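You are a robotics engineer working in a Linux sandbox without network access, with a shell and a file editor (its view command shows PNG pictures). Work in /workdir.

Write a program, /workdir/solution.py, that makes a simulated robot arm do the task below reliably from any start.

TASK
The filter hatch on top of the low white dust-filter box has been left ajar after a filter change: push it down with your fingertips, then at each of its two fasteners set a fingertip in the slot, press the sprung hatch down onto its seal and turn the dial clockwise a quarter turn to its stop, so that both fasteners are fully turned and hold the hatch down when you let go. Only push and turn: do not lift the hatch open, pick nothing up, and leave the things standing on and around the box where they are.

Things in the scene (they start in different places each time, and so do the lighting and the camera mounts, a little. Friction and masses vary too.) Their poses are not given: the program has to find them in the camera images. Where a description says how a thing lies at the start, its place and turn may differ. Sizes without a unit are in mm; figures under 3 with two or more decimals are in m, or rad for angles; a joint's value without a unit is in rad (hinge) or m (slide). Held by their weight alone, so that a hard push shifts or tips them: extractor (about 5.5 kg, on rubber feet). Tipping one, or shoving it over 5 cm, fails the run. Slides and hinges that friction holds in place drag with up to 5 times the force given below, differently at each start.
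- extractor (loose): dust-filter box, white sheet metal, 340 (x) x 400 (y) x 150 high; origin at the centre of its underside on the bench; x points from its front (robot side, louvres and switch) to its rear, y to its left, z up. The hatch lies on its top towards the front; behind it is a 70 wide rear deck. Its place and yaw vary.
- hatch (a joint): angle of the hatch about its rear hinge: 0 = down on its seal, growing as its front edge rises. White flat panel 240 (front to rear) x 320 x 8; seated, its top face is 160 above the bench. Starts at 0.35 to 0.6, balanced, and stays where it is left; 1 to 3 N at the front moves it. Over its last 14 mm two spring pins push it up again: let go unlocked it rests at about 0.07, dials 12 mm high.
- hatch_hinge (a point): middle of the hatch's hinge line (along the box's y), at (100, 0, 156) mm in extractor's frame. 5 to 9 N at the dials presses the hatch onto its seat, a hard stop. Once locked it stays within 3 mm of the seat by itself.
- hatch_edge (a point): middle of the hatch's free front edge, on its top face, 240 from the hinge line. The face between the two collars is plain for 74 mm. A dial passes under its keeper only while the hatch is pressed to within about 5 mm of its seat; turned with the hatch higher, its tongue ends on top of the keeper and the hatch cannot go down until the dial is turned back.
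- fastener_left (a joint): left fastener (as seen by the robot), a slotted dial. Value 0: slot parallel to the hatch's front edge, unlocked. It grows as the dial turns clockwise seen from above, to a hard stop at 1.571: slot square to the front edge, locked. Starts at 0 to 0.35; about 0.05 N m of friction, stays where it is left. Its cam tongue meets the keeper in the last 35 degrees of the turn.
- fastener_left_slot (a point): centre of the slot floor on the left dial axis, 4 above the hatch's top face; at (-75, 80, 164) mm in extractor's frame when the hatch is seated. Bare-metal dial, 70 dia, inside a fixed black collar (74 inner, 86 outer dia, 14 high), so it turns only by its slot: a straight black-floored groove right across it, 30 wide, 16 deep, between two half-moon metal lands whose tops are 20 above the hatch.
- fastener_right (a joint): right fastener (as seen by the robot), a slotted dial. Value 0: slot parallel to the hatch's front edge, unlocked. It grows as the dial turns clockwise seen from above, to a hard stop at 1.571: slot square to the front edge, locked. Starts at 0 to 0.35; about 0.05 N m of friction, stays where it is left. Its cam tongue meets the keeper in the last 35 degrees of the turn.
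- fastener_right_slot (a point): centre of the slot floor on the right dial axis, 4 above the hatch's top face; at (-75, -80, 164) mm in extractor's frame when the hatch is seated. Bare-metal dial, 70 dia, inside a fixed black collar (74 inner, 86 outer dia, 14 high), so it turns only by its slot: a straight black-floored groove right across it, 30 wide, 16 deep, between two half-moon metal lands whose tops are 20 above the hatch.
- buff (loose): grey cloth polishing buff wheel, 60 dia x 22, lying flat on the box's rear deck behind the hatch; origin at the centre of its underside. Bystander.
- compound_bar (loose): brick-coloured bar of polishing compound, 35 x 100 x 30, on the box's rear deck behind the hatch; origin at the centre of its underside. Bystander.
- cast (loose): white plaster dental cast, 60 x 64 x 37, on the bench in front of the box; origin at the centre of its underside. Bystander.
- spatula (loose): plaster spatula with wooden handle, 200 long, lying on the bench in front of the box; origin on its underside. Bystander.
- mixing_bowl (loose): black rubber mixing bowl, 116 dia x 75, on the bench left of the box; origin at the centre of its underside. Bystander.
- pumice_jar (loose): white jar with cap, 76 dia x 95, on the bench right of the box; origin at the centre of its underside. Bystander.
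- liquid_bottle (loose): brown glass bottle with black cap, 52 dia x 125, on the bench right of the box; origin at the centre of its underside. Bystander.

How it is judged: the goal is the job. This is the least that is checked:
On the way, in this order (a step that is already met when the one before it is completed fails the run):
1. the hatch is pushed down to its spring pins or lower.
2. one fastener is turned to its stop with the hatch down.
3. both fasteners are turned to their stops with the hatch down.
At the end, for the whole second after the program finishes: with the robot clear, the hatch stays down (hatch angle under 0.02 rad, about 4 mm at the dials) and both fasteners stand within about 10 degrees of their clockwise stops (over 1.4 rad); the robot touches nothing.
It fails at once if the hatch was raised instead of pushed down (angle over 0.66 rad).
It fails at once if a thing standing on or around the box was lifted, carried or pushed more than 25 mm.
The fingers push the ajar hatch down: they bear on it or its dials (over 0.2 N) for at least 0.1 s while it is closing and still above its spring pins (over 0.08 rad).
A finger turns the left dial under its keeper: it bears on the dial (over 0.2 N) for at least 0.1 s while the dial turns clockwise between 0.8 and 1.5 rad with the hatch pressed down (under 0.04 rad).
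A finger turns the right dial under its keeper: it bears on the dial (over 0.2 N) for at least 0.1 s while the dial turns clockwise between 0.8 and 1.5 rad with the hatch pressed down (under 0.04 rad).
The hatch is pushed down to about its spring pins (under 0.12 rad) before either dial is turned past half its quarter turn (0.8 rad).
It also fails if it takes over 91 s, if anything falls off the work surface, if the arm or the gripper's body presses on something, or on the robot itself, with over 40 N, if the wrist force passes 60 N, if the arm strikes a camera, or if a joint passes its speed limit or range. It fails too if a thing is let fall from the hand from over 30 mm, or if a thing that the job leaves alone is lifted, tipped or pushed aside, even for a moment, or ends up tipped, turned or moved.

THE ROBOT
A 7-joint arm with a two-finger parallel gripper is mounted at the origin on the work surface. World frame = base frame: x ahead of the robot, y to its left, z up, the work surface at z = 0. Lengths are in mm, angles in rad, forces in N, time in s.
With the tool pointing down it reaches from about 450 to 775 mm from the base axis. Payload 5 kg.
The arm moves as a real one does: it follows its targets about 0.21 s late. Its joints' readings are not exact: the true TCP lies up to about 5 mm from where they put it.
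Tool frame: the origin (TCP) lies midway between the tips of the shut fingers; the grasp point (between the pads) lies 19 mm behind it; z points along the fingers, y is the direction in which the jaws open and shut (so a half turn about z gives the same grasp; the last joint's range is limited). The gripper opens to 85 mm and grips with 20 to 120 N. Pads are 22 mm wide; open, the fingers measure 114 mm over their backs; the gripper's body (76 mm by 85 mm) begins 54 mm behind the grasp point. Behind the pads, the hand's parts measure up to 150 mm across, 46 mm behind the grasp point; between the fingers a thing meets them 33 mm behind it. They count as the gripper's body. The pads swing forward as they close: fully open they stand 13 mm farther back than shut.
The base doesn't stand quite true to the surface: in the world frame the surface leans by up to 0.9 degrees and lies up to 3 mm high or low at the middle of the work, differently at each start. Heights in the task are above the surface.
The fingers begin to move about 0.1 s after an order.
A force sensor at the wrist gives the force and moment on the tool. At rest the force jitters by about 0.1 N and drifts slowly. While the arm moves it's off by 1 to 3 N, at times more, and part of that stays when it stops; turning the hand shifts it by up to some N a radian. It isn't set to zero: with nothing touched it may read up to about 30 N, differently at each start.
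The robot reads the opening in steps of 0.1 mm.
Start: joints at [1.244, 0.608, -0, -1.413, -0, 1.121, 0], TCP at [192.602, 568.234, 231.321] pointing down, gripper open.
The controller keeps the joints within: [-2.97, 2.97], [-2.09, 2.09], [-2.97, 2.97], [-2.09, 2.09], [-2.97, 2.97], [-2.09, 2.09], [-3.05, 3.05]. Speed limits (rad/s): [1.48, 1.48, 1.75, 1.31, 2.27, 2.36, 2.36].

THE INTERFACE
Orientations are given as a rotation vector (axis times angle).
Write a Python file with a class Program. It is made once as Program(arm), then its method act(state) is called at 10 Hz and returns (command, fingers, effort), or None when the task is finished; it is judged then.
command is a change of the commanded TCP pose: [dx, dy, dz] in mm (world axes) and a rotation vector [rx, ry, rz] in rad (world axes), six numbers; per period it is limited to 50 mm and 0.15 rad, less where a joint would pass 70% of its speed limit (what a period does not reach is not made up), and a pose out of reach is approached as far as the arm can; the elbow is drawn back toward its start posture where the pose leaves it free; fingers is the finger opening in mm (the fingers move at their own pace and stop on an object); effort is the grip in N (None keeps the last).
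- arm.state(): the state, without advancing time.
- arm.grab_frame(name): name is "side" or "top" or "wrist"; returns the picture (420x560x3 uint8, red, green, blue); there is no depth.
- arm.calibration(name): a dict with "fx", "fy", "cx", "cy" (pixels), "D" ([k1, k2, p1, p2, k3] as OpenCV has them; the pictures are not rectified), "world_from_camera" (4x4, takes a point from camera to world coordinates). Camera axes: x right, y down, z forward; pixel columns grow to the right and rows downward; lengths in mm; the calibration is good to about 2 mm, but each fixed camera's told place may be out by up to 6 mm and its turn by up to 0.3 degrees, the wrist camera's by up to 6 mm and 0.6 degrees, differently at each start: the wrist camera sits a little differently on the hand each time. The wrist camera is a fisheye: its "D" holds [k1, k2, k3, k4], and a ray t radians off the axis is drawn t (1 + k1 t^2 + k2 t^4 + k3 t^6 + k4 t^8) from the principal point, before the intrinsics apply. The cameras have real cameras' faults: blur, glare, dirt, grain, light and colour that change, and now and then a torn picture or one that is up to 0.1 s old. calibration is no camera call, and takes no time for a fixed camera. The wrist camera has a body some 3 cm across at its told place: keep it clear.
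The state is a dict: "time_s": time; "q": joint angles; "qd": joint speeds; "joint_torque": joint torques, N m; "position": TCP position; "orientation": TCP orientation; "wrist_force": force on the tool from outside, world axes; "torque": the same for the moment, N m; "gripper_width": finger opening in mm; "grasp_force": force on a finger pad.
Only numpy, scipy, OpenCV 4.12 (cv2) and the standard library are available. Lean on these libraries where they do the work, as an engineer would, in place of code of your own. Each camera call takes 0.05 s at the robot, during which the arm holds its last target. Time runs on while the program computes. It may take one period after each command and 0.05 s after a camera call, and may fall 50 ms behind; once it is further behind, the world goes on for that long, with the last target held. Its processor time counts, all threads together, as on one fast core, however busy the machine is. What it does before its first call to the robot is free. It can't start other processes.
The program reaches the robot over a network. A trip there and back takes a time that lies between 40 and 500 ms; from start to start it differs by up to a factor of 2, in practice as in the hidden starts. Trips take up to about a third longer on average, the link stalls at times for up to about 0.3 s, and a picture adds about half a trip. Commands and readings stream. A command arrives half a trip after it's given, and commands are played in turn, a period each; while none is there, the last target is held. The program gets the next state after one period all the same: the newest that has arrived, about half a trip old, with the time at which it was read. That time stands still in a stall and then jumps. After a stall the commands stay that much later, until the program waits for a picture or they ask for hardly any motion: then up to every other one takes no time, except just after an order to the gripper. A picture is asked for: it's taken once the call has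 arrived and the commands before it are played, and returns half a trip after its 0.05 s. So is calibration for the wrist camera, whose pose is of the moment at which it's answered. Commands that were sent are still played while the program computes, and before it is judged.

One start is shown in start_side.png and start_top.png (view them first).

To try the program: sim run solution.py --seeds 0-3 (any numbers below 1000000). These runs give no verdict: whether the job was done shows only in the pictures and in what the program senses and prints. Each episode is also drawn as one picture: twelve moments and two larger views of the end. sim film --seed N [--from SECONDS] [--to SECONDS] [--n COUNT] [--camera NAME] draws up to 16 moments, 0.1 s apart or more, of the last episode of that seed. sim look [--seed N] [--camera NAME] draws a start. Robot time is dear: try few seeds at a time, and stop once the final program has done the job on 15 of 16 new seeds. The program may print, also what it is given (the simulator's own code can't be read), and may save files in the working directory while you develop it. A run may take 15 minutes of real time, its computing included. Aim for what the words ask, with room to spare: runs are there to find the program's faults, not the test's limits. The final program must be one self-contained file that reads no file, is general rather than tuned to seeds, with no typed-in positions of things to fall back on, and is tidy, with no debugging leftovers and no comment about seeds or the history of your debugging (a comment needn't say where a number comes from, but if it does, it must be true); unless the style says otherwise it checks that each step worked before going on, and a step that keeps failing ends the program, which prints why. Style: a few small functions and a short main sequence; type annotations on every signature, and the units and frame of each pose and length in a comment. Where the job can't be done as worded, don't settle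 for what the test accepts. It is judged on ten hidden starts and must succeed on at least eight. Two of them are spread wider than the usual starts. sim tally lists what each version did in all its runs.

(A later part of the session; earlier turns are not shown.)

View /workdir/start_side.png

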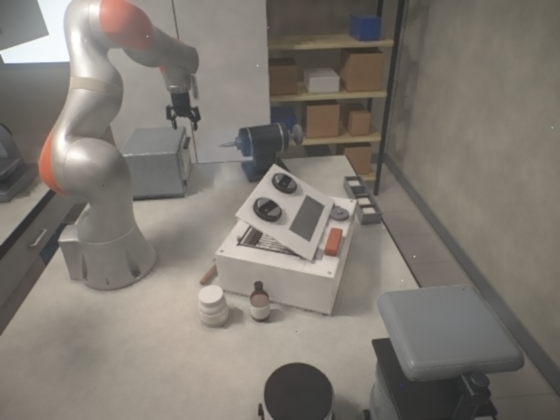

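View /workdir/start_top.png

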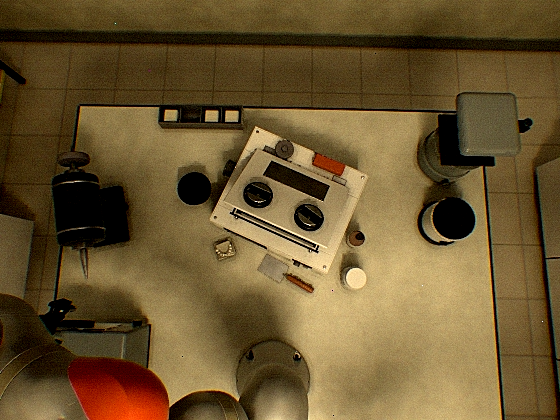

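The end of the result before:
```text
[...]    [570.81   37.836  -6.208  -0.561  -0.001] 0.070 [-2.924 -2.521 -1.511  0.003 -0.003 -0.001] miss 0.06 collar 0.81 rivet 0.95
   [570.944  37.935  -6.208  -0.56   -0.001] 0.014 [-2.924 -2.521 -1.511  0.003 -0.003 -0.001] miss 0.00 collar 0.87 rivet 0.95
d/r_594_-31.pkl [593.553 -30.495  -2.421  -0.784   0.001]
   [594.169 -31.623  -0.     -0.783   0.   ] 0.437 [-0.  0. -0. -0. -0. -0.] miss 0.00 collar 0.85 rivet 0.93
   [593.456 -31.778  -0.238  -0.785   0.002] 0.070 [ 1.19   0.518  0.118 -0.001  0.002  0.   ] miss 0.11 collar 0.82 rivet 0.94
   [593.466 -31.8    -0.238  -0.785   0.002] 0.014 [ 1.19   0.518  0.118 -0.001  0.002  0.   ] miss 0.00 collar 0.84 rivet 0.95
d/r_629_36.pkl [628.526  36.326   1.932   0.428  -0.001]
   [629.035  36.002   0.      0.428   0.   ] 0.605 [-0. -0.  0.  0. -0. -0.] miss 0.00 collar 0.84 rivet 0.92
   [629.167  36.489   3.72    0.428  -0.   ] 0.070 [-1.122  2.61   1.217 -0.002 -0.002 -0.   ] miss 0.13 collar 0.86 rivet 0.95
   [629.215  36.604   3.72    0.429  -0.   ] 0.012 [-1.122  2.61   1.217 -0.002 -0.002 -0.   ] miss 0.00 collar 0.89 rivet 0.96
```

```bash
cd /workdir; (cat solution.py dbg_tail.py; cat <<'E'
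_ld=lock_dial; _N=[0]
def lock_dial(hand,scene,side,value,face):
    _N[0]+=1
    if _N[0]==2:
        b=scene.box.copy(); b[:3]+=9*heading(scene.yaw); scene=replace(scene,box=b)
    yield from _ld(hand,scene,side,value,face)
E
) > dbg.py; sim run dbg.py --seeds 12; cat solution.py; awk 'length>120' solution.py
```

```text
seed 12: stopped at 91.01 s: out of time (91.01 s, 1.78 s of it while the program computed)
  peaks (forces smoothed over 0.04 s; joint_speed as a share of its limit): {'wrist_N': 25.09, 'joint_speed': 0.63}
  printed:
    fit [546.877 208.862  -0.      0.373   0.   ] 0.462 [-0.  0. -0. -0. -0. -0.] norivet 0 miss 0.00 [0.08 0.23]
    press t=13.7 short -0.81 [-4.087 -3.322 16.902  0.018]
    fit [546.097 208.063   1.593   0.374  -0.   ] 0.07 [-0.215  2.334  0.868 -0.003 -0.    -0.   ] norivet 0 miss 0.08 [0.08 0.23 0.09 0.23 0.08 0.23]
    press t=29.7 short -0.29 [-4.725 -3.922 17.341 -0.058]
    turn t=32.2 over -0.297 shift [-0.239 -0.253 -0.101] maxlat 6.6 fz 8.5..18.2 tz before stop 0.92 q7 1.37
    leave fz -0.8..16.1 tzmax 0.95 lat 6.7
    press t=38.9 short 17.20 [-4.284 -2.186 17.091 -0.031]
    right dial: the fingertips stopped 17 mm above the seat
    leave fz -1.4..21.5 tzmax -0.02 lat 8.2
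    fit [546.276 208.198   1.592   0.374  -0.   ] 0.016 [-0.215  2.334  0.868 -0.003 -0.    -0.   ] norivet 0 miss 0.00 [1.23 0.23]
    fit [546.414 208.197   1.693   0.373   0.   ] 0.016 [-0.18   2.286  0.867 -0.002 -0.    -0.   ] norivet 0 miss 0.06 [1.23 0.23 1.23 0.23 1.23 0.24]
    press t=58.6 short -0.26 [-4.06  -1.954 17.697  0.01 ]
    turn t=62.1 over 0.198 shift [-0.343  0.572 -0.118] maxlat 7.1 fz 10.2..18.1 tz before stop 0.19 q7 1.90
    leave fz -0.5..13.7 tzmax 1.57 lat 7.4
    press t=72.0 short 1.20 [-4.399 -2.08  18.392 -0.081]
    turn t=74.3 over -0.396 shift [ 0.016 -0.057 -0.001] maxlat 6.7 fz 8.5..24.7 tz before stop 0.90 q7 0.99
    leave fz -1.1..15.8 tzmax 0.97 lat 6.1
    fit [546.301 208.311   1.693   0.374   0.   ] 0.012 [-0.18   2.286  0.867 -0.002 -0.    -0.   ] norivet 0 miss 0.00 [1.57 1.2 ]
    fit [546.39  208.176   1.895   0.374   0.   ] 0.012 [-0.204  2.382  0.92  -0.002  0.    -0.   ] norivet 0 miss 0.05 [1.57 1.2  1.57 1.2  1.57 1.2 ]
seed 12 drawn, picture: /workdir/pics/film_13_12.png
1 run
"""Push the filter hatch down and lock its two quarter-turn fasteners.

The top camera finds the hatch's two black collars; the wrist camera then measures the
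dials, and its own mounting error, from several turns of the hand.  Heights and stops are
found by touch.  A dial is turned with both fingertips spread along its slot.

Lengths are in mm, angles in rad, forces in N.  The tool always points down; its yaw is
the direction of its x axis (the wrist camera's side) about world z.
"""
from __future__ import annotations

from collections.abc import Generator
from dataclasses import dataclass, replace
from itertools import permutations
from typing import Any, TypeVar

import cv2
import numpy as np
from scipy.optimize import least_squares
from scipy.spatial.transform import Rotation

T = TypeVar("T")
Command = tuple[np.ndarray, float, float]  # pose change (mm, rad; world axes), opening (mm), grip (N)
Steps = Generator[Command, None, T]  # yields one command a period, then returns a result

# Box frame: origin at the centre of its underside, x to the rear, y to the left, z up.
# Hatch frame: origin at the middle of the hinge line, parallel to the box frame when seated.
HINGE = np.array([100.0, 0.0, 156.0])  # mm, box frame
SLOT_FLOOR = {"left": np.array([-175.0, 80.0, 8.0]),  # mm, hatch frame, on the dial axis
              "right": np.array([-175.0, -80.0, 8.0])}
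COLLAR = {side: floor + [0, 0, 3] for side, floor in SLOT_FLOOR.items()}  # mm, hatch frame, mid-height
BETWEEN_COLLARS = (COLLAR["left"] + COLLAR["right"]) / 2  # mm, hatch frame
PUSH_POINT = np.array([-185.0, 0.0, 4.0])  # mm, hatch frame, on the plain face between the collars
COLLAR_RADIUS, COLLAR_HALF_HEIGHT, RIVET_RADIUS, SLOT_DEPTH = 43.0, 7.0, 5.0, 16.0  # mm
AJAR, SPRUNG, HELD = 0.475, 0.07, 0.02  # rad, hatch angle: mid start range; on its pins; most when locked
DIAL_STOP, DIAL_LOCKED = np.pi / 2, 1.48  # rad, dial value: at its stop; least accepted as there
UP = np.array([0.0, 0.0, 1.0])

PERIOD = 0.1  # s
GRIP = 60.0  # N
TRAVEL_HEIGHT, SURVEY_HEIGHT = 370.0, 285.0  # mm, world z of the TCP: over the hatch ajar; down
SLOT_OPENING = 36.0  # mm, spreads the fingertips along the slot, inside the collar
TIP_SETBACK = 1.5  # mm, how far the fingertips stand behind the TCP at that opening
CREEP, APPROACH = 3.0, 25.0  # mm/s: where a hard stop may be met; elsewhere on the way down
SEAT_FORCE = 14.0  # N, more than the spring pins resist with
STOP_TORQUE = 0.9  # N m, more than a dial and its cam resist with
FORCE_LIMIT = 35.0  # N, ends a move
ATTEMPTS = 3


class StepFailed(Exception):
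    """A step did not work; the message says why."""


# ---------------------------------------------------------------- seeing

@dataclass
class View:
    """A grey picture with its calibration."""
    grey: np.ndarray
    calibration: dict[str, Any]


@dataclass
class Scene:
    """What is known of the box, and of the error in the wrist camera's told pose."""
    box: np.ndarray  # x, y, z (mm), yaw, roll (rad) of the box frame in the world
    hatch: float  # rad, hatch angle
    mount: np.ndarray  # shift (mm) and rotation vector (rad), in the told camera frame

    @property
    def yaw(self) -> float:
        """Direction (rad, about world z) from the box's front to its rear."""
        return self.box[3]

    def axes(self) -> np.ndarray:
        """Rotation matrix from the hatch frame to the world."""
        return Rotation.from_euler("ZXY", [*self.box[3:], self.hatch]).as_matrix()

    def to_world(self, points: np.ndarray) -> np.ndarray:
        """Hatch-frame points (mm) in the world (mm)."""
        hinge = self.box[:3] + Rotation.from_euler("ZX", self.box[3:]).apply(HINGE)
        return hinge + points @ self.axes().T


def take_view(arm: Any, camera: str) -> View:
    """The median of three pictures, which drops grain and a torn frame."""
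    frames = [arm.grab_frame(camera).mean(axis=2, dtype=np.float32) for _ in range(3)]
    return View(np.median(frames, axis=0), arm.calibration(camera))


def camera_pose(view: View, mount: np.ndarray) -> tuple[np.ndarray, np.ndarray]:
    """Camera rotation matrix and position (mm) in the world, corrected by the mount error."""
    told = np.asarray(view.calibration["world_from_camera"])
    return (told[:3, :3] @ Rotation.from_rotvec(mount[3:]).as_matrix(),
            told[:3, 3] + told[:3, :3] @ mount[:3])


def project(view: View, mount: np.ndarray, points: np.ndarray) -> np.ndarray:
    """Pixels (column, row) of world points (mm)."""
    cal = view.calibration
    rotation, position = camera_pose(view, mount)
    local = ((points - position) @ rotation).reshape(-1, 1, 3)
    matrix = np.array([[cal["fx"], 0, cal["cx"]], [0, cal["fy"], cal["cy"]], [0, 0, 1]])
    lens = cv2.fisheye if len(cal["D"]) == 4 else cv2
    pixels, _ = lens.projectPoints(local, np.zeros(3), np.zeros(3), matrix, np.asarray(cal["D"], float))
    return pixels.reshape(*points.shape[:-1], 2)


def grid(half: float, step: float = 1.0) -> np.ndarray:
    """Square grid of points (mm) about the origin in the plane z = 0; x grows with the row."""
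    ticks = np.arange(-half, half + step / 2, step)
    return np.stack(np.meshgrid(ticks, ticks, [0.0], indexing="ij"), axis=-1)[:, :, 0]


def gradient(picture: np.ndarray) -> np.ndarray:
    """Change per cell from row to row and from column to column."""
    return np.dstack(np.gradient(picture)).astype(np.float32)


def contrast_at(view: View, mount: np.ndarray, points: np.ndarray) -> np.ndarray:
    """Gradient of the picture's log brightness over a grid of world points (mm)."""
    pixels = project(view, mount, points).astype(np.float32)
    patch = cv2.remap(view.grey, pixels, None, cv2.INTER_LINEAR, borderMode=cv2.BORDER_REPLICATE)
    return gradient(np.log(cv2.GaussianBlur(patch, (0, 0), 0.7) + 20))


def match_outline(contrast: np.ndarray, outside: np.ndarray) -> np.ndarray:
    """Score (-1 to 1) of a dark shape at each place; `outside` is its signed distance in cells.

    Gradients are scaled to about unit length first, so glare and shade matter little.
    """
    edges = contrast / np.sqrt((contrast ** 2).sum(axis=2, keepdims=True) + 0.04 ** 2)
    template = gradient(np.clip(outside, -0.8, 0.8))
    return cv2.matchTemplate(edges, template, cv2.TM_CCORR) / np.linalg.norm(template, axis=2).sum()


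def box_candidates(view: View) -> list[Scene]:
    """Rough box poses, best first, from pairs of dark rings in the top picture."""
    step, half = 3.0, 54.0  # mm: cell size; half the template's width
    level = Scene(np.zeros(5), AJAR, np.zeros(6))
    rotation, eye = camera_pose(view, level.mount)
    middle = eye + rotation[:, 2] * (level.to_world(BETWEEN_COLLARS)[2] - eye[2]) / rotation[2, 2]
    plane = middle + grid(540, step)  # mm, world, at the collars' height
    ring = (np.linalg.norm(grid(half, step), axis=2) - 0.97 * COLLAR_RADIUS) / step  # a little foreshortened
    scores = np.pad(match_outline(contrast_at(view, level.mount, plane), ring), round(half / step))
    peaks = (scores == cv2.dilate(scores, np.ones((15, 15)))) & (scores > 0.3)
    spacing = np.linalg.norm(COLLAR["left"] - COLLAR["right"])
    pairs = []
    for (left, left_score), (right, right_score) in permutations(zip(plane[peaks], scores[peaks]), 2):
        across = left - right
        if across[1] > 0 and abs(np.linalg.norm(across) - spacing) < 12:  # the box's front faces the robot
            scene = replace(level, box=np.array([0, 0, 0, np.arctan2(-across[0], across[1]), 0]))
            scene.box[:3] = (left + right) / 2 - scene.to_world(BETWEEN_COLLARS)
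            pairs.append((left_score * right_score, scene))
    return [scene for _, scene in sorted(pairs, key=lambda pair: -pair[0])]


def peak_shift(scores: np.ndarray, step: float) -> np.ndarray:
    """Offset (mm) of a square score map's peak from the map's middle; cells are `step` mm."""
    weights = np.maximum(scores - 0.85 * scores.max(), 1e-12)
    places = grid((len(scores) - 1) / 2 * step, step)
    return np.average(places.reshape(-1, 3), axis=0, weights=weights.ravel())


def find_collar(view: View, scene: Scene, side: str, reach: float) -> np.ndarray:
    """A collar's offset (mm, hatch frame) from where it should be, sought within `reach` mm."""
    centre, half = COLLAR[side], 56.0  # mm, hatch frame
    contrast = contrast_at(view, scene.mount, scene.to_world(centre + grid(half + reach)))
    cells = grid(half)
    radius = np.linalg.norm(cells, axis=2)
    eye = (camera_pose(view, scene.mount)[1] - scene.to_world(centre)) @ scene.axes()
    slant = abs(cells @ eye / np.maximum(radius, 1) - COLLAR_RADIUS) / eye[2]  # widens the outline
    scores = match_outline(contrast, radius - COLLAR_RADIUS - COLLAR_HALF_HEIGHT * slant)
    if scores.max() < 0.42:
        raise StepFailed(f"the {side} collar is not seen")
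    return peak_shift(scores, 1.0)


def find_slot(view: View, scene: Scene, side: str, reach: float) -> np.ndarray:
    """Column, row and uncertainty (pixels) of a slot floor's centre, sought within `reach` mm.

    Shadows can shift the collar's outline, so the bright rivet on the axis is used if it shows.
    """
    step, half = 0.5, 8.0  # mm: cell size; half the template's width
    centre = SLOT_FLOOR[side] + find_collar(view, scene, side, reach)  # mm, hatch frame
    contrast = contrast_at(view, scene.mount, scene.to_world(centre + grid(half + 7, step)))
    scores = match_outline(contrast, (RIVET_RADIUS - np.linalg.norm(grid(half, step), axis=2)) / step)
    shift, uncertainty = (peak_shift(scores, step), 0.3) if scores.max() > 0.55 else (0.0, 2.0)
    return np.r_[project(view, scene.mount, scene.to_world(centre + shift)), uncertainty]


def fit_scene(views: list[View], guess: Scene, hatch_known: bool) -> Scene:
    """Fit the scene to the dials in wrist pictures.

    With the hatch angle known, the box's height and the camera mount are fitted;
    otherwise those are trusted and the dials' height gives the angle.
    """
    prior = np.r_[guess.box, guess.hatch, guess.mount]
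    spread = (np.r_[100, 100, 10, 1, 0.012, 0.001, [3.5] * 3, [0.007] * 3] if hatch_known
              else np.r_[100, 100, 0.1, 1, 0.002, 1, [0.1] * 3, [0.0005] * 3])
    floors = np.array(list(SLOT_FLOOR.values()))

    def unpack(x: np.ndarray) -> Scene:
        return Scene(x[:5], x[5], x[6:])

    def misses(x: np.ndarray, seen: np.ndarray) -> np.ndarray:
        expected = np.array([project(view, x[6:], unpack(x).to_world(floors)) for view in views])
        return np.r_[((expected - seen[..., :2]) / seen[..., 2:]).ravel(), (x - prior) / spread]

    fitted = prior
    for reach in (32, 12, 8):
        seen = np.array([[find_slot(view, unpack(fitted), side, reach) for side in SLOT_FLOOR] for view in views])
        fitted = least_squares(misses, fitted, x_scale=spread, args=(seen,)).x
    if abs(misses(fitted, seen)).max() > 6:
        raise StepFailed("the pictures of the dials disagree")
    return unpack(fitted)


def dial_value(view: View, scene: Scene, side: str) -> float:
    """A fastener's value (rad): the direction in which the edges on its dial line up."""
    half = 32.0  # mm
    cells = grid(half)
    lands = scene.to_world(SLOT_FLOOR[side] + SLOT_DEPTH * UP + cells)
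    inside = np.linalg.norm(cells, axis=2) < half - 2
    places, contrast = cells[inside][:, :2], contrast_at(view, scene.mount, lands)[inside]

    def alignment(value: float) -> float:
        across = np.array([np.cos(value), -np.sin(value)])
        profile, _ = np.histogram(places @ across, 256, (-half, half), weights=contrast @ across)
        return (cv2.GaussianBlur(profile, (0, 0), 3) ** 2).sum()

    return max(np.arange(-0.4, 2.0, 0.01), key=alignment)


# ---------------------------------------------------------------- moving

def heading(yaw: float) -> np.ndarray:
    """Level unit vector (world) in the direction `yaw` (rad)."""
    return np.array([np.cos(yaw), np.sin(yaw), 0.0])


def at_height(point: np.ndarray, z: float) -> np.ndarray:
    """The world point (mm) straight above or below `point` at height `z` (mm)."""
    return np.array([point[0], point[1], z])


class Hand:
    """The commanded tool pose, the newest state and the tared wrist load."""

    def __init__(self, arm: Any) -> None:
        self.arm = arm
        self.state = arm.state()
        self.fresh = True  # false while the link stalls
        self.position = np.array(self.state["position"], float)  # mm, world, commanded TCP
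        self.rotation = Rotation.from_rotvec(self.state["orientation"])  # tool to world, commanded
        x_axis = self.rotation.apply([1, 0, 0])
        self.yaw = np.arctan2(x_axis[1], x_axis[0])  # rad, commanded, not wrapped
        self.opening = 0.0  # mm
        self.zero = self.reading()

    def update(self, state: dict[str, Any]) -> None:
        """Take in the newest state."""
        self.fresh = state["time_s"] > self.state["time_s"]
        self.state = state

    def reading(self) -> np.ndarray:
        """Raw wrist force (N, world axes) and moment about world z (N m)."""
        return np.r_[self.state["wrist_force"], self.state["torque"][2]]

    def load(self) -> np.ndarray:
        """The reading less its value at the last tare."""
        return self.reading() - self.zero

    def measured_yaw(self) -> float:
        """The tool's yaw (rad) as the joints read it."""
        lag = Rotation.from_rotvec(self.state["orientation"]) * self.rotation.inv()
        return self.yaw + lag.as_rotvec()[2]

    def command(self, position: np.ndarray, yaw: float) -> Command:
        """The command that sets the target to a world position (mm) and yaw (rad)."""
        rotation = Rotation.from_euler("ZX", [yaw, np.pi])
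        change = np.r_[position - self.position, (rotation * self.rotation.inv()).as_rotvec()]
        self.position, self.rotation, self.yaw = np.array(position, float), rotation, yaw
        return change, self.opening, GRIP

    def hold(self) -> Command:
        """The command that keeps the target."""
        return np.zeros(6), self.opening, GRIP

    def move(self, position: np.ndarray, yaw: float, speed: float = 190.0) -> Steps[None]:
        """Move smoothly through free space to a world position (mm), at a mean `speed` (mm/s)."""
        start, start_yaw = self.position, self.yaw
        duration = max(np.linalg.norm(position - start) / speed, abs(yaw - start_yaw) / 0.85, 0.3)
        for phase in np.linspace(0, np.pi, int(np.ceil(duration / PERIOD)) + 1)[1:]:
            share = (1 - np.cos(phase)) / 2
            yield self.command(start + share * (position - start), start_yaw + share * (yaw - start_yaw))

    def settle(self) -> Steps[None]:
        """Wait, touching nothing, until the tool rests; then take its pose as the target and tare."""
        readings = []
        for period in range(30):
            position, yaw = self.state["position"], self.measured_yaw()
            yield self.hold()
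            moved, turned = np.linalg.norm(self.state["position"] - position), abs(self.measured_yaw() - yaw)
            if period >= 3 and self.fresh and moved < 0.3 and turned < 0.002:
                readings.append(self.reading())
            if len(readings) == 2:
                self.zero = np.mean(readings, axis=0)
                self.yaw = self.measured_yaw()
                self.position = np.array(self.state["position"], float)
                self.rotation = Rotation.from_rotvec(self.state["orientation"])
                return
        raise StepFailed("the arm does not come to rest")

    def arrive(self, position: np.ndarray, yaw: float) -> Steps[None]:
        """Move to a world position (mm) and yaw (rad), come to rest and check that the tool is there."""
        for _ in range(ATTEMPTS):
            yield from self.move(position, yaw)
            yield from self.settle()
            if np.linalg.norm(self.position - position) < 2 and abs(self.yaw - yaw) < 0.02:
                return
        raise StepFailed(f"the arm cannot reach {position.round()}")


def look(hand: Hand, scene: Scene, height: float, turn: float = 0.0) -> Steps[View]:
    """A wrist picture of both collars from world z `height` (mm), turned `turn` rad from the box."""
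    yaw = scene.yaw + turn
    behind = scene.to_world(BETWEEN_COLLARS) - 50 * heading(yaw)  # keeps the fingers out of the way
    yield from hand.move(at_height(behind, height), yaw)
    yield from hand.settle()
    return take_view(hand.arm, "wrist")


def descend(hand: Hand, goal: np.ndarray, speed: float) -> Steps[bool]:
    """Move to a world position (mm) at `speed` (mm/s); true if it stopped on something hard."""
    while (distance := np.linalg.norm(goal - hand.position)) > 1e-6:
        if hand.load()[2] > SEAT_FORCE:
            yield hand.command(at_height(hand.position, hand.state["position"][2]), hand.yaw)
            return True
        stride = min(speed * PERIOD, distance) if hand.fresh else 0.0
        yield hand.command(hand.position + (goal - hand.position) * stride / distance, hand.yaw)
    return False


def press(hand: Hand, seat: np.ndarray, legs: list[tuple[float, float]]) -> Steps[float]:
    """Go down over `seat` (mm, world) by legs of (mm above it, mm/s) until something hard is met.

    Returns how far above `seat` (mm) that was.
    """
    for height, speed in legs:
        if (yield from descend(hand, seat + height * UP, speed)):
            return hand.position[2] - seat[2]
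    raise StepFailed("the fingertips did not meet the hatch's seat")


# ---------------------------------------------------------------- the job

def locate_box(hand: Hand) -> Steps[Scene]:
    """Find the box with the top camera and confirm it with the wrist camera."""
    yield from hand.move(at_height(hand.position, TRAVEL_HEIGHT), hand.yaw)
    for _ in range(2):
        for candidate in box_candidates(take_view(hand.arm, "top"))[:ATTEMPTS]:
            view = yield from look(hand, candidate, TRAVEL_HEIGHT)
            try:
                scene = fit_scene([view], candidate, hatch_known=False)
            except StepFailed as why:
                print(f"not the hatch: {why}")
                continue
            if 0.2 < scene.hatch < 0.75:
                return scene
    raise StepFailed("the hatch was not found")


def push_hatch_down(hand: Hand, scene: Scene) -> Steps[float]:
    """Push the hatch along its arc onto its seat; returns the seated face's world z (mm)."""
    arc = [replace(scene, hatch=angle).to_world(PUSH_POINT) for angle in np.linspace(scene.hatch, 0.1, 4)]
    seat = replace(scene, hatch=0.0).to_world(PUSH_POINT)
    hand.opening = 0.0
    yield from hand.move(at_height(arc[0], TRAVEL_HEIGHT - 30), scene.yaw)
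    yield from hand.arrive(arc[0] + 30 * UP, scene.yaw)
    for point in arc[1:]:
        if (yield from descend(hand, point, 45.0)):
            raise StepFailed("the hatch is blocked above its spring pins")
    short = yield from press(hand, seat, [(10, APPROACH), (-12, CREEP)])
    if short > 11:
        raise StepFailed(f"the hatch stopped {short:.0f} mm above its seat")
    yield from hand.move(hand.position + 15 * UP, hand.yaw, APPROACH)
    yield from hand.move(at_height(hand.position, SURVEY_HEIGHT - 40), hand.yaw)
    return seat[2] + short


def survey(hand: Hand, scene: Scene, turns: list[float],
           hatch_known: bool) -> Steps[tuple[Scene, dict[str, float]]]:
    """Measure the scene and both dials' values (rad) from the given turns (rad) of the hand."""
    for attempt in range(ATTEMPTS):
        views = []
        for turn in turns:
            views.append((yield from look(hand, scene, SURVEY_HEIGHT + 20 * attempt, turn)))
        try:
            fitted = fit_scene(views, scene, hatch_known)
        except StepFailed as why:
            print(f"looking again: {why}")
            continue
        return fitted, {side: np.median([dial_value(view, fitted, side) for view in views]) for side in COLLAR}
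    raise StepFailed("the dials cannot be measured")


def turn_to_stop(hand: Hand, stop_yaw: float) -> Steps[None]:
    """Turn clockwise, pressing and giving way sideways, until the dial stops near `stop_yaw` (rad)."""
    rate, start = 0.0, hand.position
    while hand.load()[3] < STOP_TORQUE:
        force = hand.load()[:3]
        if np.linalg.norm(force) > FORCE_LIMIT or np.linalg.norm(hand.position - start) > 5:
            raise StepFailed("the fingers are forced off the dial's axis")
        if hand.yaw < stop_yaw - 0.35:
            raise StepFailed("the dial's stop was not felt")
        if not hand.fresh:
            yield hand.hold()
            continue
        rate = min(rate + 0.15, np.clip(0.12 + 2 * (hand.yaw - stop_yaw - 0.05), 0.12, 0.6))  # rad/s
        excess = force - np.clip(force, [-3, -3, SEAT_FORCE - 2], [3, 3, SEAT_FORCE + 2])
        yield hand.command(hand.position + [0.02, 0.02, 0.008] * excess, hand.yaw - rate * PERIOD)
    yield hand.command(hand.position, hand.measured_yaw() + 0.01)


def leave_slot(hand: Hand) -> Steps[None]:
    """Ease off the slot's floor and draw the fingertips off its walls, then lift them out."""
    yield from hand.move(hand.position + 2 * UP, hand.yaw + 0.02)
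    hand.opening = 0.0
    yield from hand.move(hand.position + 4 * UP, hand.yaw + 0.05, 7.0)
    yield from hand.move(hand.position + 50 * UP, hand.yaw, 80.0)


def lock_dial(hand: Hand, scene: Scene, side: str, value: float, face: float) -> Steps[None]:
    """Set the fingertips in a dial's slot, press the hatch onto its seat and turn to the stop.

    `value` is the dial's present value (rad), `face` the seated hatch face's world z (mm).
    """
    seated = replace(scene, hatch=0.0)
    seat = seated.to_world(SLOT_FLOOR[side])  # mm, world: the TCP when pressing on the slot floor
    seat[2] += face - seated.to_world(PUSH_POINT)[2] - TIP_SETBACK
    unlocked_yaw = scene.yaw
    if np.arctan2(seat[1], seat[0]) - scene.yaw > 1.0:  # the last joint would run out of range
        unlocked_yaw += np.pi
    hand.opening = SLOT_OPENING
    yield from hand.arrive(seat + 50 * UP, unlocked_yaw - value)
    try:
        # Creep past the height of the lands too, in case the fingertips miss the slot.
        legs = [(SLOT_DEPTH + 4, APPROACH), (SLOT_DEPTH - 3, CREEP), (4, APPROACH), (-5, CREEP)]
        short = yield from press(hand, seat, legs)
        if short > 3.5:
            raise StepFailed(f"the fingertips stopped {short:.0f} mm above the seat")
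        yield from turn_to_stop(hand, unlocked_yaw - DIAL_STOP)
    except StepFailed as why:
        print(f"{side} dial: {why}")
    yield from leave_slot(hand)


def close_and_lock(hand: Hand) -> Steps[None]:
    """The main sequence."""
    scene = yield from locate_box(hand)
    face = yield from push_hatch_down(hand, scene)
    scene = replace(scene, hatch=SPRUNG)
    for _ in range(ATTEMPTS):
        scene, values = yield from survey(hand, scene, [0.7, 0.0, -0.7], hatch_known=True)
        for side, value in values.items():
            if value < DIAL_LOCKED:
                yield from lock_dial(hand, scene, side, value, face)
        scene, values = yield from survey(hand, scene, [-0.7], hatch_known=False)
        report = f"hatch at {scene.hatch:.3f} rad, dials at {values['left']:.2f} and {values['right']:.2f} rad"
        if min(values.values()) >= DIAL_LOCKED:
            if scene.hatch > HELD:
                raise StepFailed(f"the fasteners do not hold the hatch down: {report}")
            print(f"locked: {report}")
            return
    raise StepFailed(f"a fastener does not reach its stop: {report}")


class Program:
    """Runs the main sequence, one command a period."""

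    def __init__(self, arm: Any) -> None:
        self.hand = Hand(arm)
        self.steps = close_and_lock(self.hand)

    def act(self, state: dict[str, Any]) -> Command | None:
        """The next command, or None when the job is done or given up."""
        self.hand.update(state)
        try:
            return next(self.steps, None)
        except StepFailed as why:
            print(f"giving up: {why}")
            return None
```

```bash
cd /workdir; sed -i 's/^            b=_FITS/            b=_FITS/' dbg_tail.py; ls d; cat > probe2.py <<'E'
exec(open('/workdir/solution.py').read())
def close_and_lock(hand):
    yield from hand.arrive(np.array([480.,250,370]),0.3)
    for y in (-0.2,-0.7,-1.2,-1.6):
        z=hand.zero.copy()
        yield from hand.arrive(np.array([480.,250,370]),y); print(y,(hand.zero-z).round(2))
E
sed -i '1d' probe2.py; cat solution.py probe2.py > dbg.py; sim run dbg.py --seeds 12
```

```text
p0_1799215919028_1353.pkl
p0_1799215919527_1352.pkl
p1_485_150.pkl
p1_520_5.pkl
r_0_0.pkl
r_551_-23.pkl
r_551_151.pkl
r_552_70.pkl
r_568_35.pkl
r_594_-31.pkl
r_629_36.pkl
seed 12: ran (10.52 s)
  peaks (forces smoothed over 0.04 s; joint_speed as a share of its limit): {'wrist_N': 0.79, 'joint_speed': 0.43}
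  printed:
    -0.2 [0.15 0.31 0.06 0.4 ]
    -0.7 [0.32 0.14 0.03 0.35]
    -1.2 [ 0.18 -0.33  0.05  0.2 ]
    -1.6 [-0.04  0.07 -0.03  0.04]
seed 12 drawn, picture: /workdir/pics/film_14_12.png
1 run
```

```bash
cd /workdir; python3 - <<'E'
s=open('solution.py').read()
def rep(a,b):
    global s
    assert s.count(a)==1,a
    s=s.replace(a,b)
a=s.index('def turn_to_stop'); b=s.index('def leave_slot')
s=s[:a]+'''def turn_to_stop(hand: Hand, stop_yaw: float) -> Steps[None]:
    """Turn clockwise, pressing and giving way sideways, until the dial stops.

    The fingertips' play in the slot puts the stop somewhat past `stop_yaw` (rad).  The moment
    reading drifts as the hand turns, so the stop is a rise over its value just before there.
    """
    rate, running_torque, start = 0.0, 0.0, hand.position
    while True:
        force, torque = hand.load()[:3], hand.load()[3]
        if hand.measured_yaw() > stop_yaw + 0.03:
            running_torque = torque
        elif torque - running_torque > STOP_TORQUE:
            break
        if running_torque > JAM_TORQUE:
            raise StepFailed("the dial jams before its stop")
        if np.linalg.norm(force) > FORCE_LIMIT or np.linalg.norm(hand.position - start) > 5:
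            raise StepFailed("the fingers are forced off the dial's axis")
        if hand.yaw < stop_yaw - 0.35:
            raise StepFailed("the dial's stop was not felt")
        if not hand.fresh:
            yield hand.hold()
            continue
        rate = min(rate + 0.15, np.clip(0.12 + 2 * (hand.yaw - stop_yaw - 0.05), 0.12, 0.6))  # rad/s
        excess = force - np.clip(force, [-3, -3, SEAT_FORCE - 2], [3, 3, SEAT_FORCE + 2])
        yield hand.command(hand.position + [0.02, 0.02, 0.008] * excess, hand.yaw - rate * PERIOD)


'''+s[b:]
rep('''    yield from hand.move(hand.position + 2 * UP, hand.yaw + 0.02)
''','''    yield hand.command(hand.position, hand.measured_yaw() + 0.01)
    yield from hand.move(hand.position + 2 * UP, hand.yaw + 0.02)
''')
rep('"""Ease off the slot\'s floor and draw the fingertips off its walls, then lift them out."""','"""Ease the twist and the pressure, draw the fingertips off the slot\'s walls, then lift them out."""')
rep("STOP_TORQUE = 0.9  # N m, more than a dial and its cam resist with\nFORCE_LIMIT = 35.0  # N, ends a move","STOP_TORQUE = 0.55  # N m, rise that marks a dial's stop\nJAM_TORQUE, FORCE_LIMIT = 2.5, 35.0  # N m, N: either ends a turn")
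rep("BETWEEN_COLLARS) - 50 * heading(yaw)  # keeps the fingers out of the way","BETWEEN_COLLARS) - 50 * heading(yaw)  # mm, world: the fingers hide nothing")
rep("    seat = replace(scene, hatch=0.0).to_world(PUSH_POINT)\n","    seat = replace(scene, hatch=0.0).to_world(PUSH_POINT)  # mm, world, like the points of the arc\n")
open('solution.py','w').write(s)
E
(cat solution.py dbg_tail.py; cat <<'E'
_ld=lock_dial; _N=[0]
def lock_dial(hand,scene,side,value,face):
    _N[0]+=1
    if _N[0]==2:
        b=scene.box.copy(); b[:3]+=9*heading(scene.yaw); scene=replace(scene,box=b)
    yield from _ld(hand,scene,side,value,face)
E
) > dbg.py; sim run dbg.py --seeds 12
```

```text
seed 12: ran (72.87 s, 1.53 s of it while the program computed)
  peaks (forces smoothed over 0.04 s; joint_speed as a share of its limit): {'wrist_N': 21.65, 'joint_speed': 0.61}
  printed:
    fit [546.877 208.862  -0.      0.373   0.   ] 0.462 [-0.  0. -0. -0. -0. -0.] norivet 0 miss 0.00 [0.08 0.23]
    press t=13.7 short -0.81 [-4.087 -3.322 16.902  0.018]
    fit [546.097 208.063   1.593   0.374  -0.   ] 0.07 [-0.215  2.334  0.868 -0.003 -0.    -0.   ] norivet 0 miss 0.08 [0.08 0.23 0.09 0.23 0.08 0.23]
    press t=29.7 short -0.29 [-4.725 -3.922 17.341 -0.058]
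    turn t=35.0 over 0.253 shift [-0.895  0.147 -0.1  ] maxlat 7.2 fz 8.5..18.2 tz before stop 1.00 q7 1.84
    leave fz -1.3..13.4 tzmax 2.66 lat 8.7
    press t=42.3 short 17.18 [-3.998 -1.869 16.656 -0.041]
    right dial: the fingertips stopped 17 mm above the seat
    leave fz -0.9..21.3 tzmax -0.03 lat 10.2
    fit [546.201 208.248   1.592   0.374  -0.   ] 0.015 [-0.215  2.334  0.868 -0.003 -0.    -0.   ] norivet 0 miss 0.00 [1.56 0.23]
    fit [546.361 208.119   1.624   0.373   0.   ] 0.015 [-0.151  2.331  0.871 -0.002 -0.    -0.   ] norivet 0 miss 0.05 [1.57 0.23 1.57 0.23 1.57 0.24]
    press t=61.8 short 1.27 [-4.629 -1.907 17.865 -0.079]
    turn t=66.9 over 0.248 shift [-0.062  0.168 -0.095] maxlat 6.4 fz 8.6..18.5 tz before stop 1.04 q7 1.54
    leave fz -0.8..14.5 tzmax 2.43 lat 8.1
    fit [546.275 208.307   1.624   0.374   0.   ] 0.012 [-0.151  2.331  0.871 -0.002 -0.    -0.   ] norivet 0 miss 0.00 [1.57 1.58]
    locked: hatch at 0.012 rad, dials at 1.57 and 1.58 rad
    /workdir/d/r_547_209.pkl
seed 12 drawn, picture: /workdir/pics/film_15_12.png
1 run
```

```bash
cd /workdir; sim run solution.py --seeds 1000-1007
```

```text
seed 1000: ran (59.23 s, 0.53 s of it while the program computed)
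  peaks (forces smoothed over 0.04 s; joint_speed as a share of its limit): {'wrist_N': 24.98, 'joint_speed': 0.61}
  printed:
    locked: hatch at 0.011 rad, dials at 1.57 and 1.58 rad
seed 1001: ran (57.37 s, 0.52 s of it while the program computed)
  peaks (forces smoothed over 0.04 s; joint_speed as a share of its limit): {'wrist_N': 21.91, 'joint_speed': 0.57}
  printed:
    locked: hatch at 0.015 rad, dials at 1.58 and 1.58 rad
seed 1002: ran (57.26 s, 0.53 s of it while the program computed)
  peaks (forces smoothed over 0.04 s; joint_speed as a share of its limit): {'wrist_N': 24.0, 'joint_speed': 0.59}
  printed:
    locked: hatch at 0.013 rad, dials at 1.58 and 1.58 rad
seed 1003: ran (57.28 s, 0.38 s of it while the program computed)
  peaks (forces smoothed over 0.04 s; joint_speed as a share of its limit): {'wrist_N': 24.65, 'joint_speed': 0.59}
  printed:
    locked: hatch at 0.014 rad, dials at 1.57 and 1.58 rad
seed 1004: ran (57.23 s, 0.36 s of it while the program computed)
  peaks (forces smoothed over 0.04 s; joint_speed as a share of its limit): {'wrist_N': 21.91, 'joint_speed': 0.61}
  printed:
    locked: hatch at 0.013 rad, dials at 1.57 and 1.58 rad
seed 1005: ran (57.88 s, 0.39 s of it while the program computed)
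  peaks (forces smoothed over 0.04 s; joint_speed as a share of its limit): {'wrist_N': 22.73, 'joint_speed': 0.61}
  printed:
    locked: hatch at 0.014 rad, dials at 1.57 and 1.58 rad
seed 1006: ran (55.03 s, 0.44 s of it while the program computed)
  peaks (forces smoothed over 0.04 s; joint_speed as a share of its limit): {'wrist_N': 22.46, 'joint_speed': 0.61}
  printed:
    locked: hatch at 0.014 rad, dials at 1.57 and 1.59 rad
seed 1007: ran (56.04 s, 0.32 s of it while the program computed)
  peaks (forces smoothed over 0.04 s; joint_speed as a share of its limit): {'wrist_N': 22.2, 'joint_speed': 0.63}
  printed:
    locked: hatch at 0.015 rad, dials at 1.56 and 1.58 rad
seed 1000 drawn, picture: /workdir/pics/film_23_1000.png
seed 1001 drawn, picture: /workdir/pics/film_23_1001.png
seed 1002 drawn, picture: /workdir/pics/film_23_1002.png
seed 1003 drawn, picture: /workdir/pics/film_23_1003.png
seed 1004 drawn, picture: /workdir/pics/film_23_1004.png
seed 1005 drawn, picture: /workdir/pics/film_23_1005.png
seed 1006 drawn, picture: /workdir/pics/film_23_1006.png
seed 1007 drawn, picture: /workdir/pics/film_23_1007.png
8 run
```

```bash
cd /workdir; sim run solution.py --seeds 1008-1015; python3 -c "
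import cv2,numpy as np,glob
I=[cv2.imread(glob.glob(f'pics/film_*_{s}.png')[0]) for s in range(1000,1016)]
E=[i[675:1025,80:520] for i in I]
cv2.imwrite('m.png',np.vstack([np.hstack(E[k:k+4]) for k in range(0,16,4)]))
E=[np.hstack([i[50:200,80:260],i[500:650,980:1160]]) for i in I]
cv2.imwrite('m0.png',cv2.resize(np.vstack([np.hstack(E[k:k+3]+[E[0]*0]*(3-len(E[k:k+3]))) for k in range(0,16,3)]),None,fx=1.6,fy=1.6,interpolation=cv2.INTER_CUBIC))"; sim tally
```

View /workdir/m.png

View /workdir/m0.png

```text
seed 1008: ran (54.83 s, 0.46 s of it while the program computed)
  peaks (forces smoothed over 0.04 s; joint_speed as a share of its limit): {'wrist_N': 23.4, 'joint_speed': 0.59}
  printed:
    locked: hatch at 0.013 rad, dials at 1.54 and 1.58 rad
seed 1009: ran (56.61 s, 0.36 s of it while the program computed)
  peaks (forces smoothed over 0.04 s; joint_speed as a share of its limit): {'wrist_N': 21.61, 'joint_speed': 0.61}
  printed:
    locked: hatch at 0.013 rad, dials at 1.58 and 1.58 rad
seed 1010: ran (55.03 s, 0.45 s of it while the program computed)
  peaks (forces smoothed over 0.04 s; joint_speed as a share of its limit): {'wrist_N': 24.84, 'joint_speed': 0.6}
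  printed:
    locked: hatch at 0.012 rad, dials at 1.57 and 1.58 rad
seed 1011: ran (54.79 s, 0.47 s of it while the program computed)
  peaks (forces smoothed over 0.04 s; joint_speed as a share of its limit): {'wrist_N': 26.23, 'joint_speed': 0.58}
  printed:
    locked: hatch at 0.013 rad, dials at 1.58 and 1.58 rad
seed 1012: ran (55.06 s, 0.43 s of it while the program computed)
  peaks (forces smoothed over 0.04 s; joint_speed as a share of its limit): {'wrist_N': 24.67, 'joint_speed': 0.62}
  printed:
    locked: hatch at 0.015 rad, dials at 1.57 and 1.57 rad
seed 1013: ran (56.46 s, 0.37 s of it while the program computed)
  peaks (forces smoothed over 0.04 s; joint_speed as a share of its limit): {'wrist_N': 20.03, 'joint_speed': 0.61}
  printed:
    locked: hatch at 0.010 rad, dials at 1.57 and 1.57 rad
seed 1014: ran (58.37 s, 0.37 s of it while the program computed)
  peaks (forces smoothed over 0.04 s; joint_speed as a share of its limit): {'wrist_N': 25.31, 'joint_speed': 0.6}
  printed:
    locked: hatch at 0.014 rad, dials at 1.57 and 1.58 rad
seed 1015: ran (55.13 s, 0.42 s of it while the program computed)
  peaks (forces smoothed over 0.04 s; joint_speed as a share of its limit): {'wrist_N': 21.6, 'joint_speed': 0.6}
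  printed:
    locked: hatch at 0.013 rad, dials at 1.57 and 1.58 rad
seed 1008 drawn, picture: /workdir/pics/film_31_1008.png
seed 1009 drawn, picture: /workdir/pics/film_31_1009.png
seed 1010 drawn, picture: /workdir/pics/film_31_1010.png
seed 1011 drawn, picture: /workdir/pics/film_31_1011.png
seed 1012 drawn, picture: /workdir/pics/film_31_1012.png
seed 1013 drawn, picture: /workdir/pics/film_31_1013.png
seed 1014 drawn, picture: /workdir/pics/film_31_1014.png
seed 1015 drawn, picture: /workdir/pics/film_31_1015.png
8 run
version 1, probe0.py: 2 runs, on seeds 0-1; peak wrist force 0 N, highest fall 0 mm, largest shift of a thing to be left alone 0 mm
version 2, probe1.py: 2 runs, on seeds 0-1; peak wrist force 49 N, highest fall 0 mm, largest shift of a thing to be left alone 0 mm
version 3, dbg.py: 2 runs, on seeds 0-1; peak wrist force 2 N, highest fall 0 mm, largest shift of a thing to be left alone 0 mm
version 4, dbg.py: 2 runs, on seeds 0-1; peak wrist force 24 N, highest fall 0 mm, largest shift of a thing to be left alone 0 mm
version 5, dbg.py: 4 runs, on seeds 11,19,37,41; peak wrist force 24 N, highest fall 0 mm, largest shift of a thing to be left alone 0 mm
version 6, dbg.py: 1 runs, on seeds 12; peak wrist force 25 N, highest fall 0 mm, largest shift of a thing to be left alone 0 mm
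version 7, dbg.py: 1 runs, on seeds 12; peak wrist force 1 N, highest fall 0 mm, largest shift of a thing to be left alone 0 mm
version 8, dbg.py: 1 runs, on seeds 12; peak wrist force 22 N, highest fall 0 mm, largest shift of a thing to be left alone 0 mm
version 9, solution.py as it stands: 16 runs, on seeds 1000-1015; peak wrist force 26 N, highest fall 0 mm, largest shift of a thing to be left alone 0 mm
```

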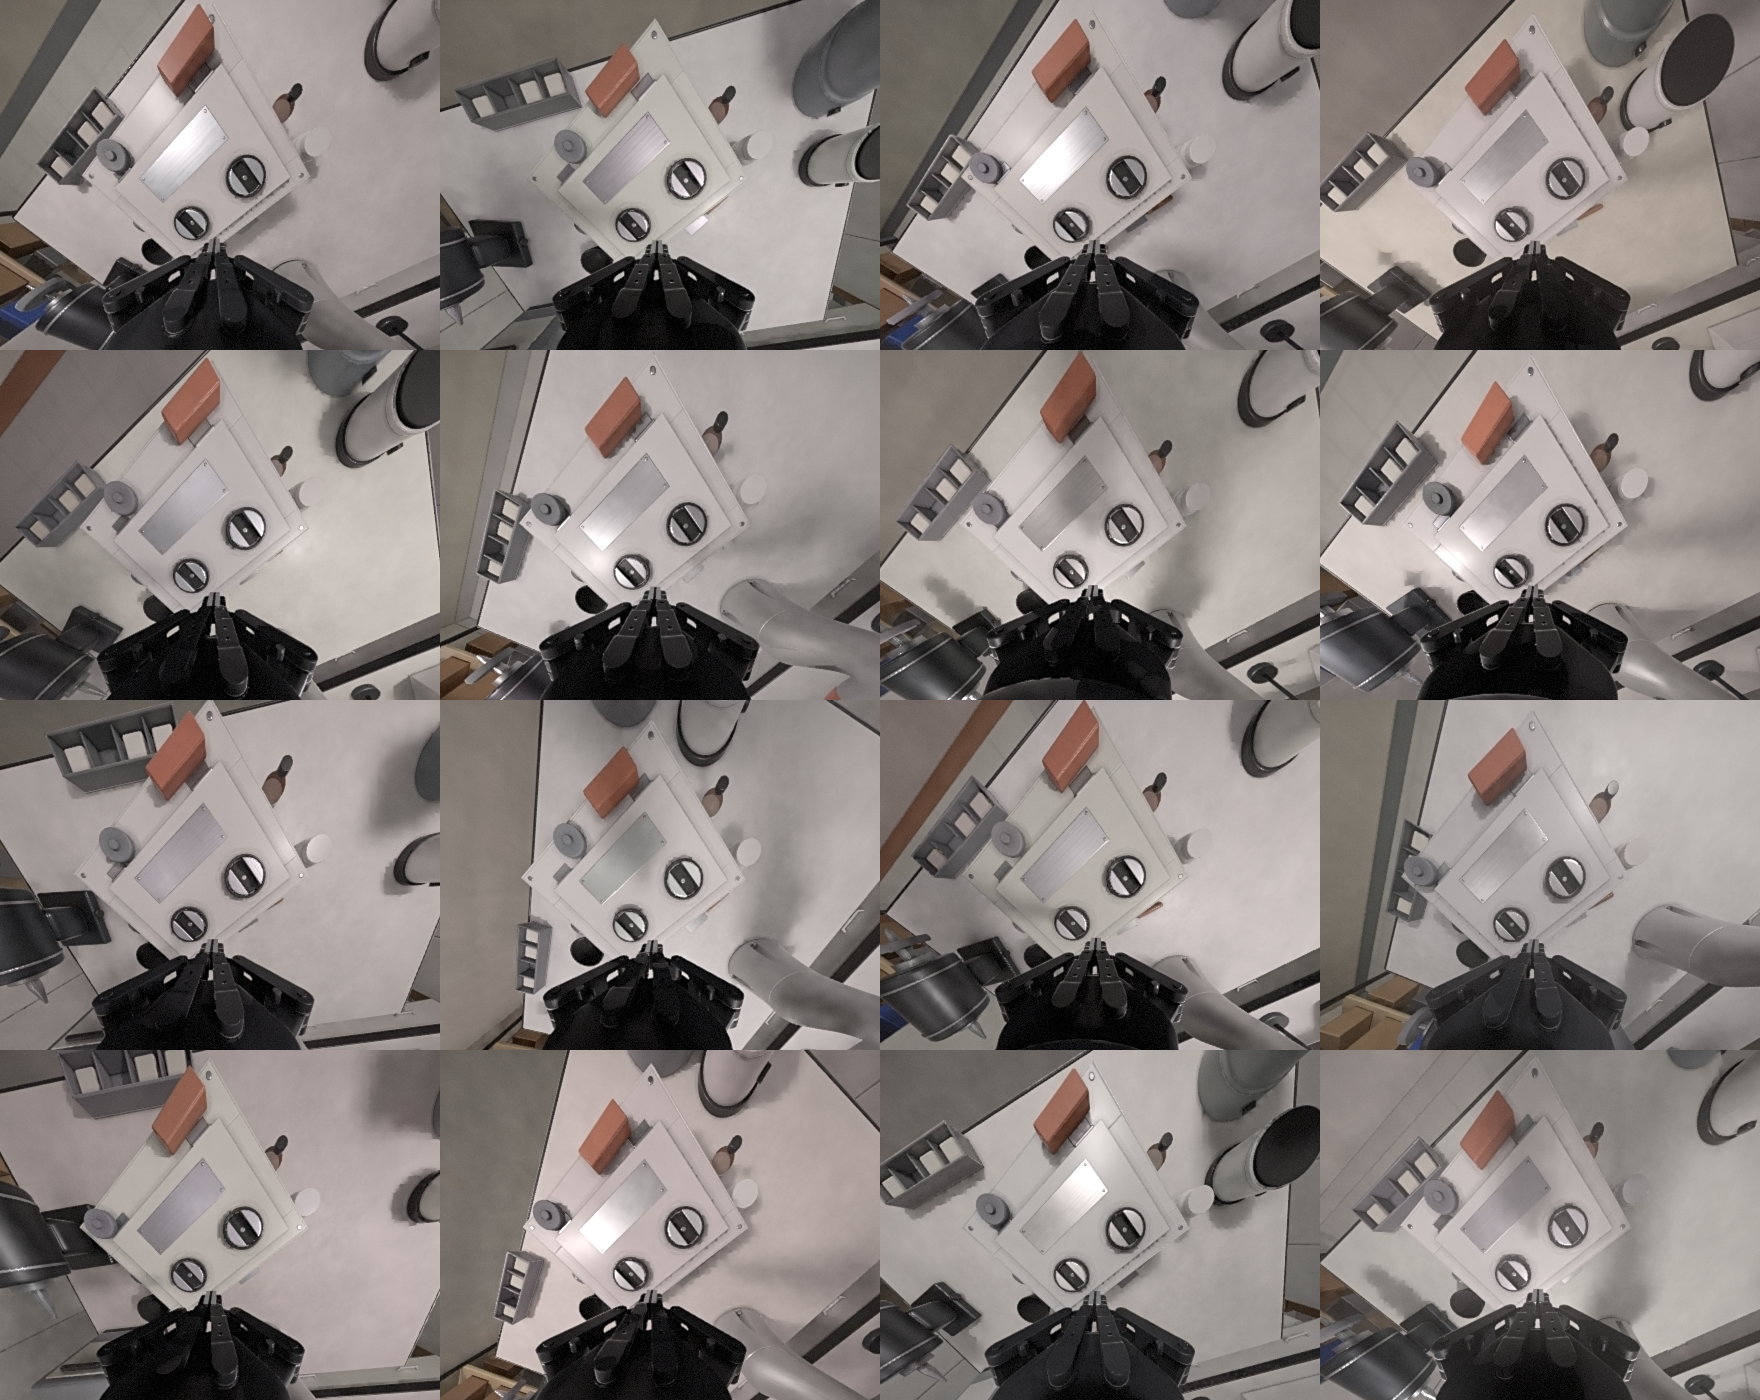

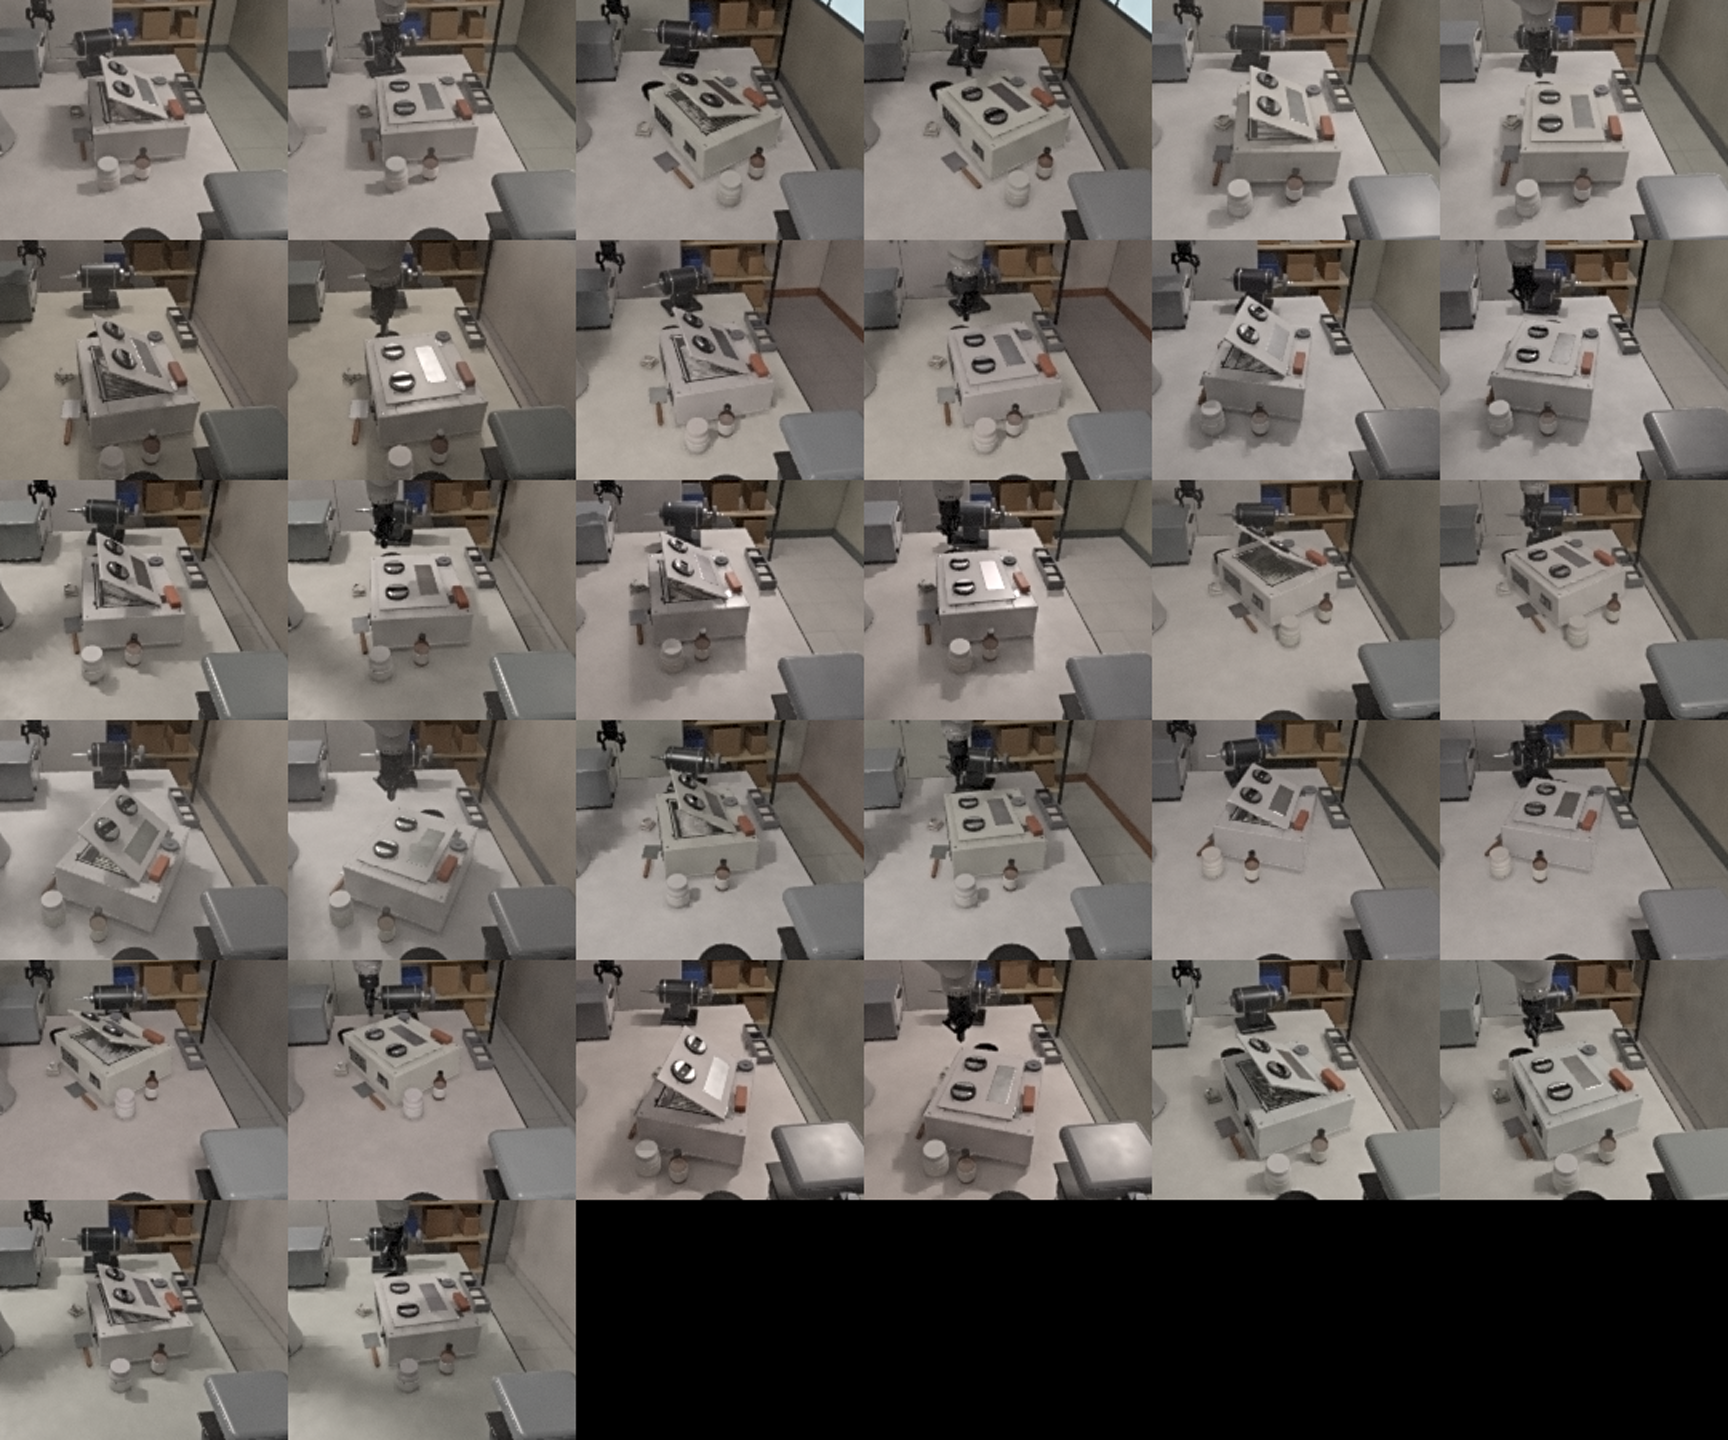

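```bash
cd /workdir; mkdir -p scratch; mv coarse.py vis.py s2.py t?.py probe?.py dbg*.py pl.py ov.py m*.png d looks scratch/; rm -rf __pycache__; ls; grep -nE "open\(|pickle|seed" solution.py; sim tally | tail -1
```

```text
pics
scratch
solution.py
start_side.png
start_top.png
version 9, solution.py as it stands: 16 runs, on seeds 1000-1015; peak wrist force 26 N, highest fall 0 mm, largest shift of a thing to be left alone 0 mm
```

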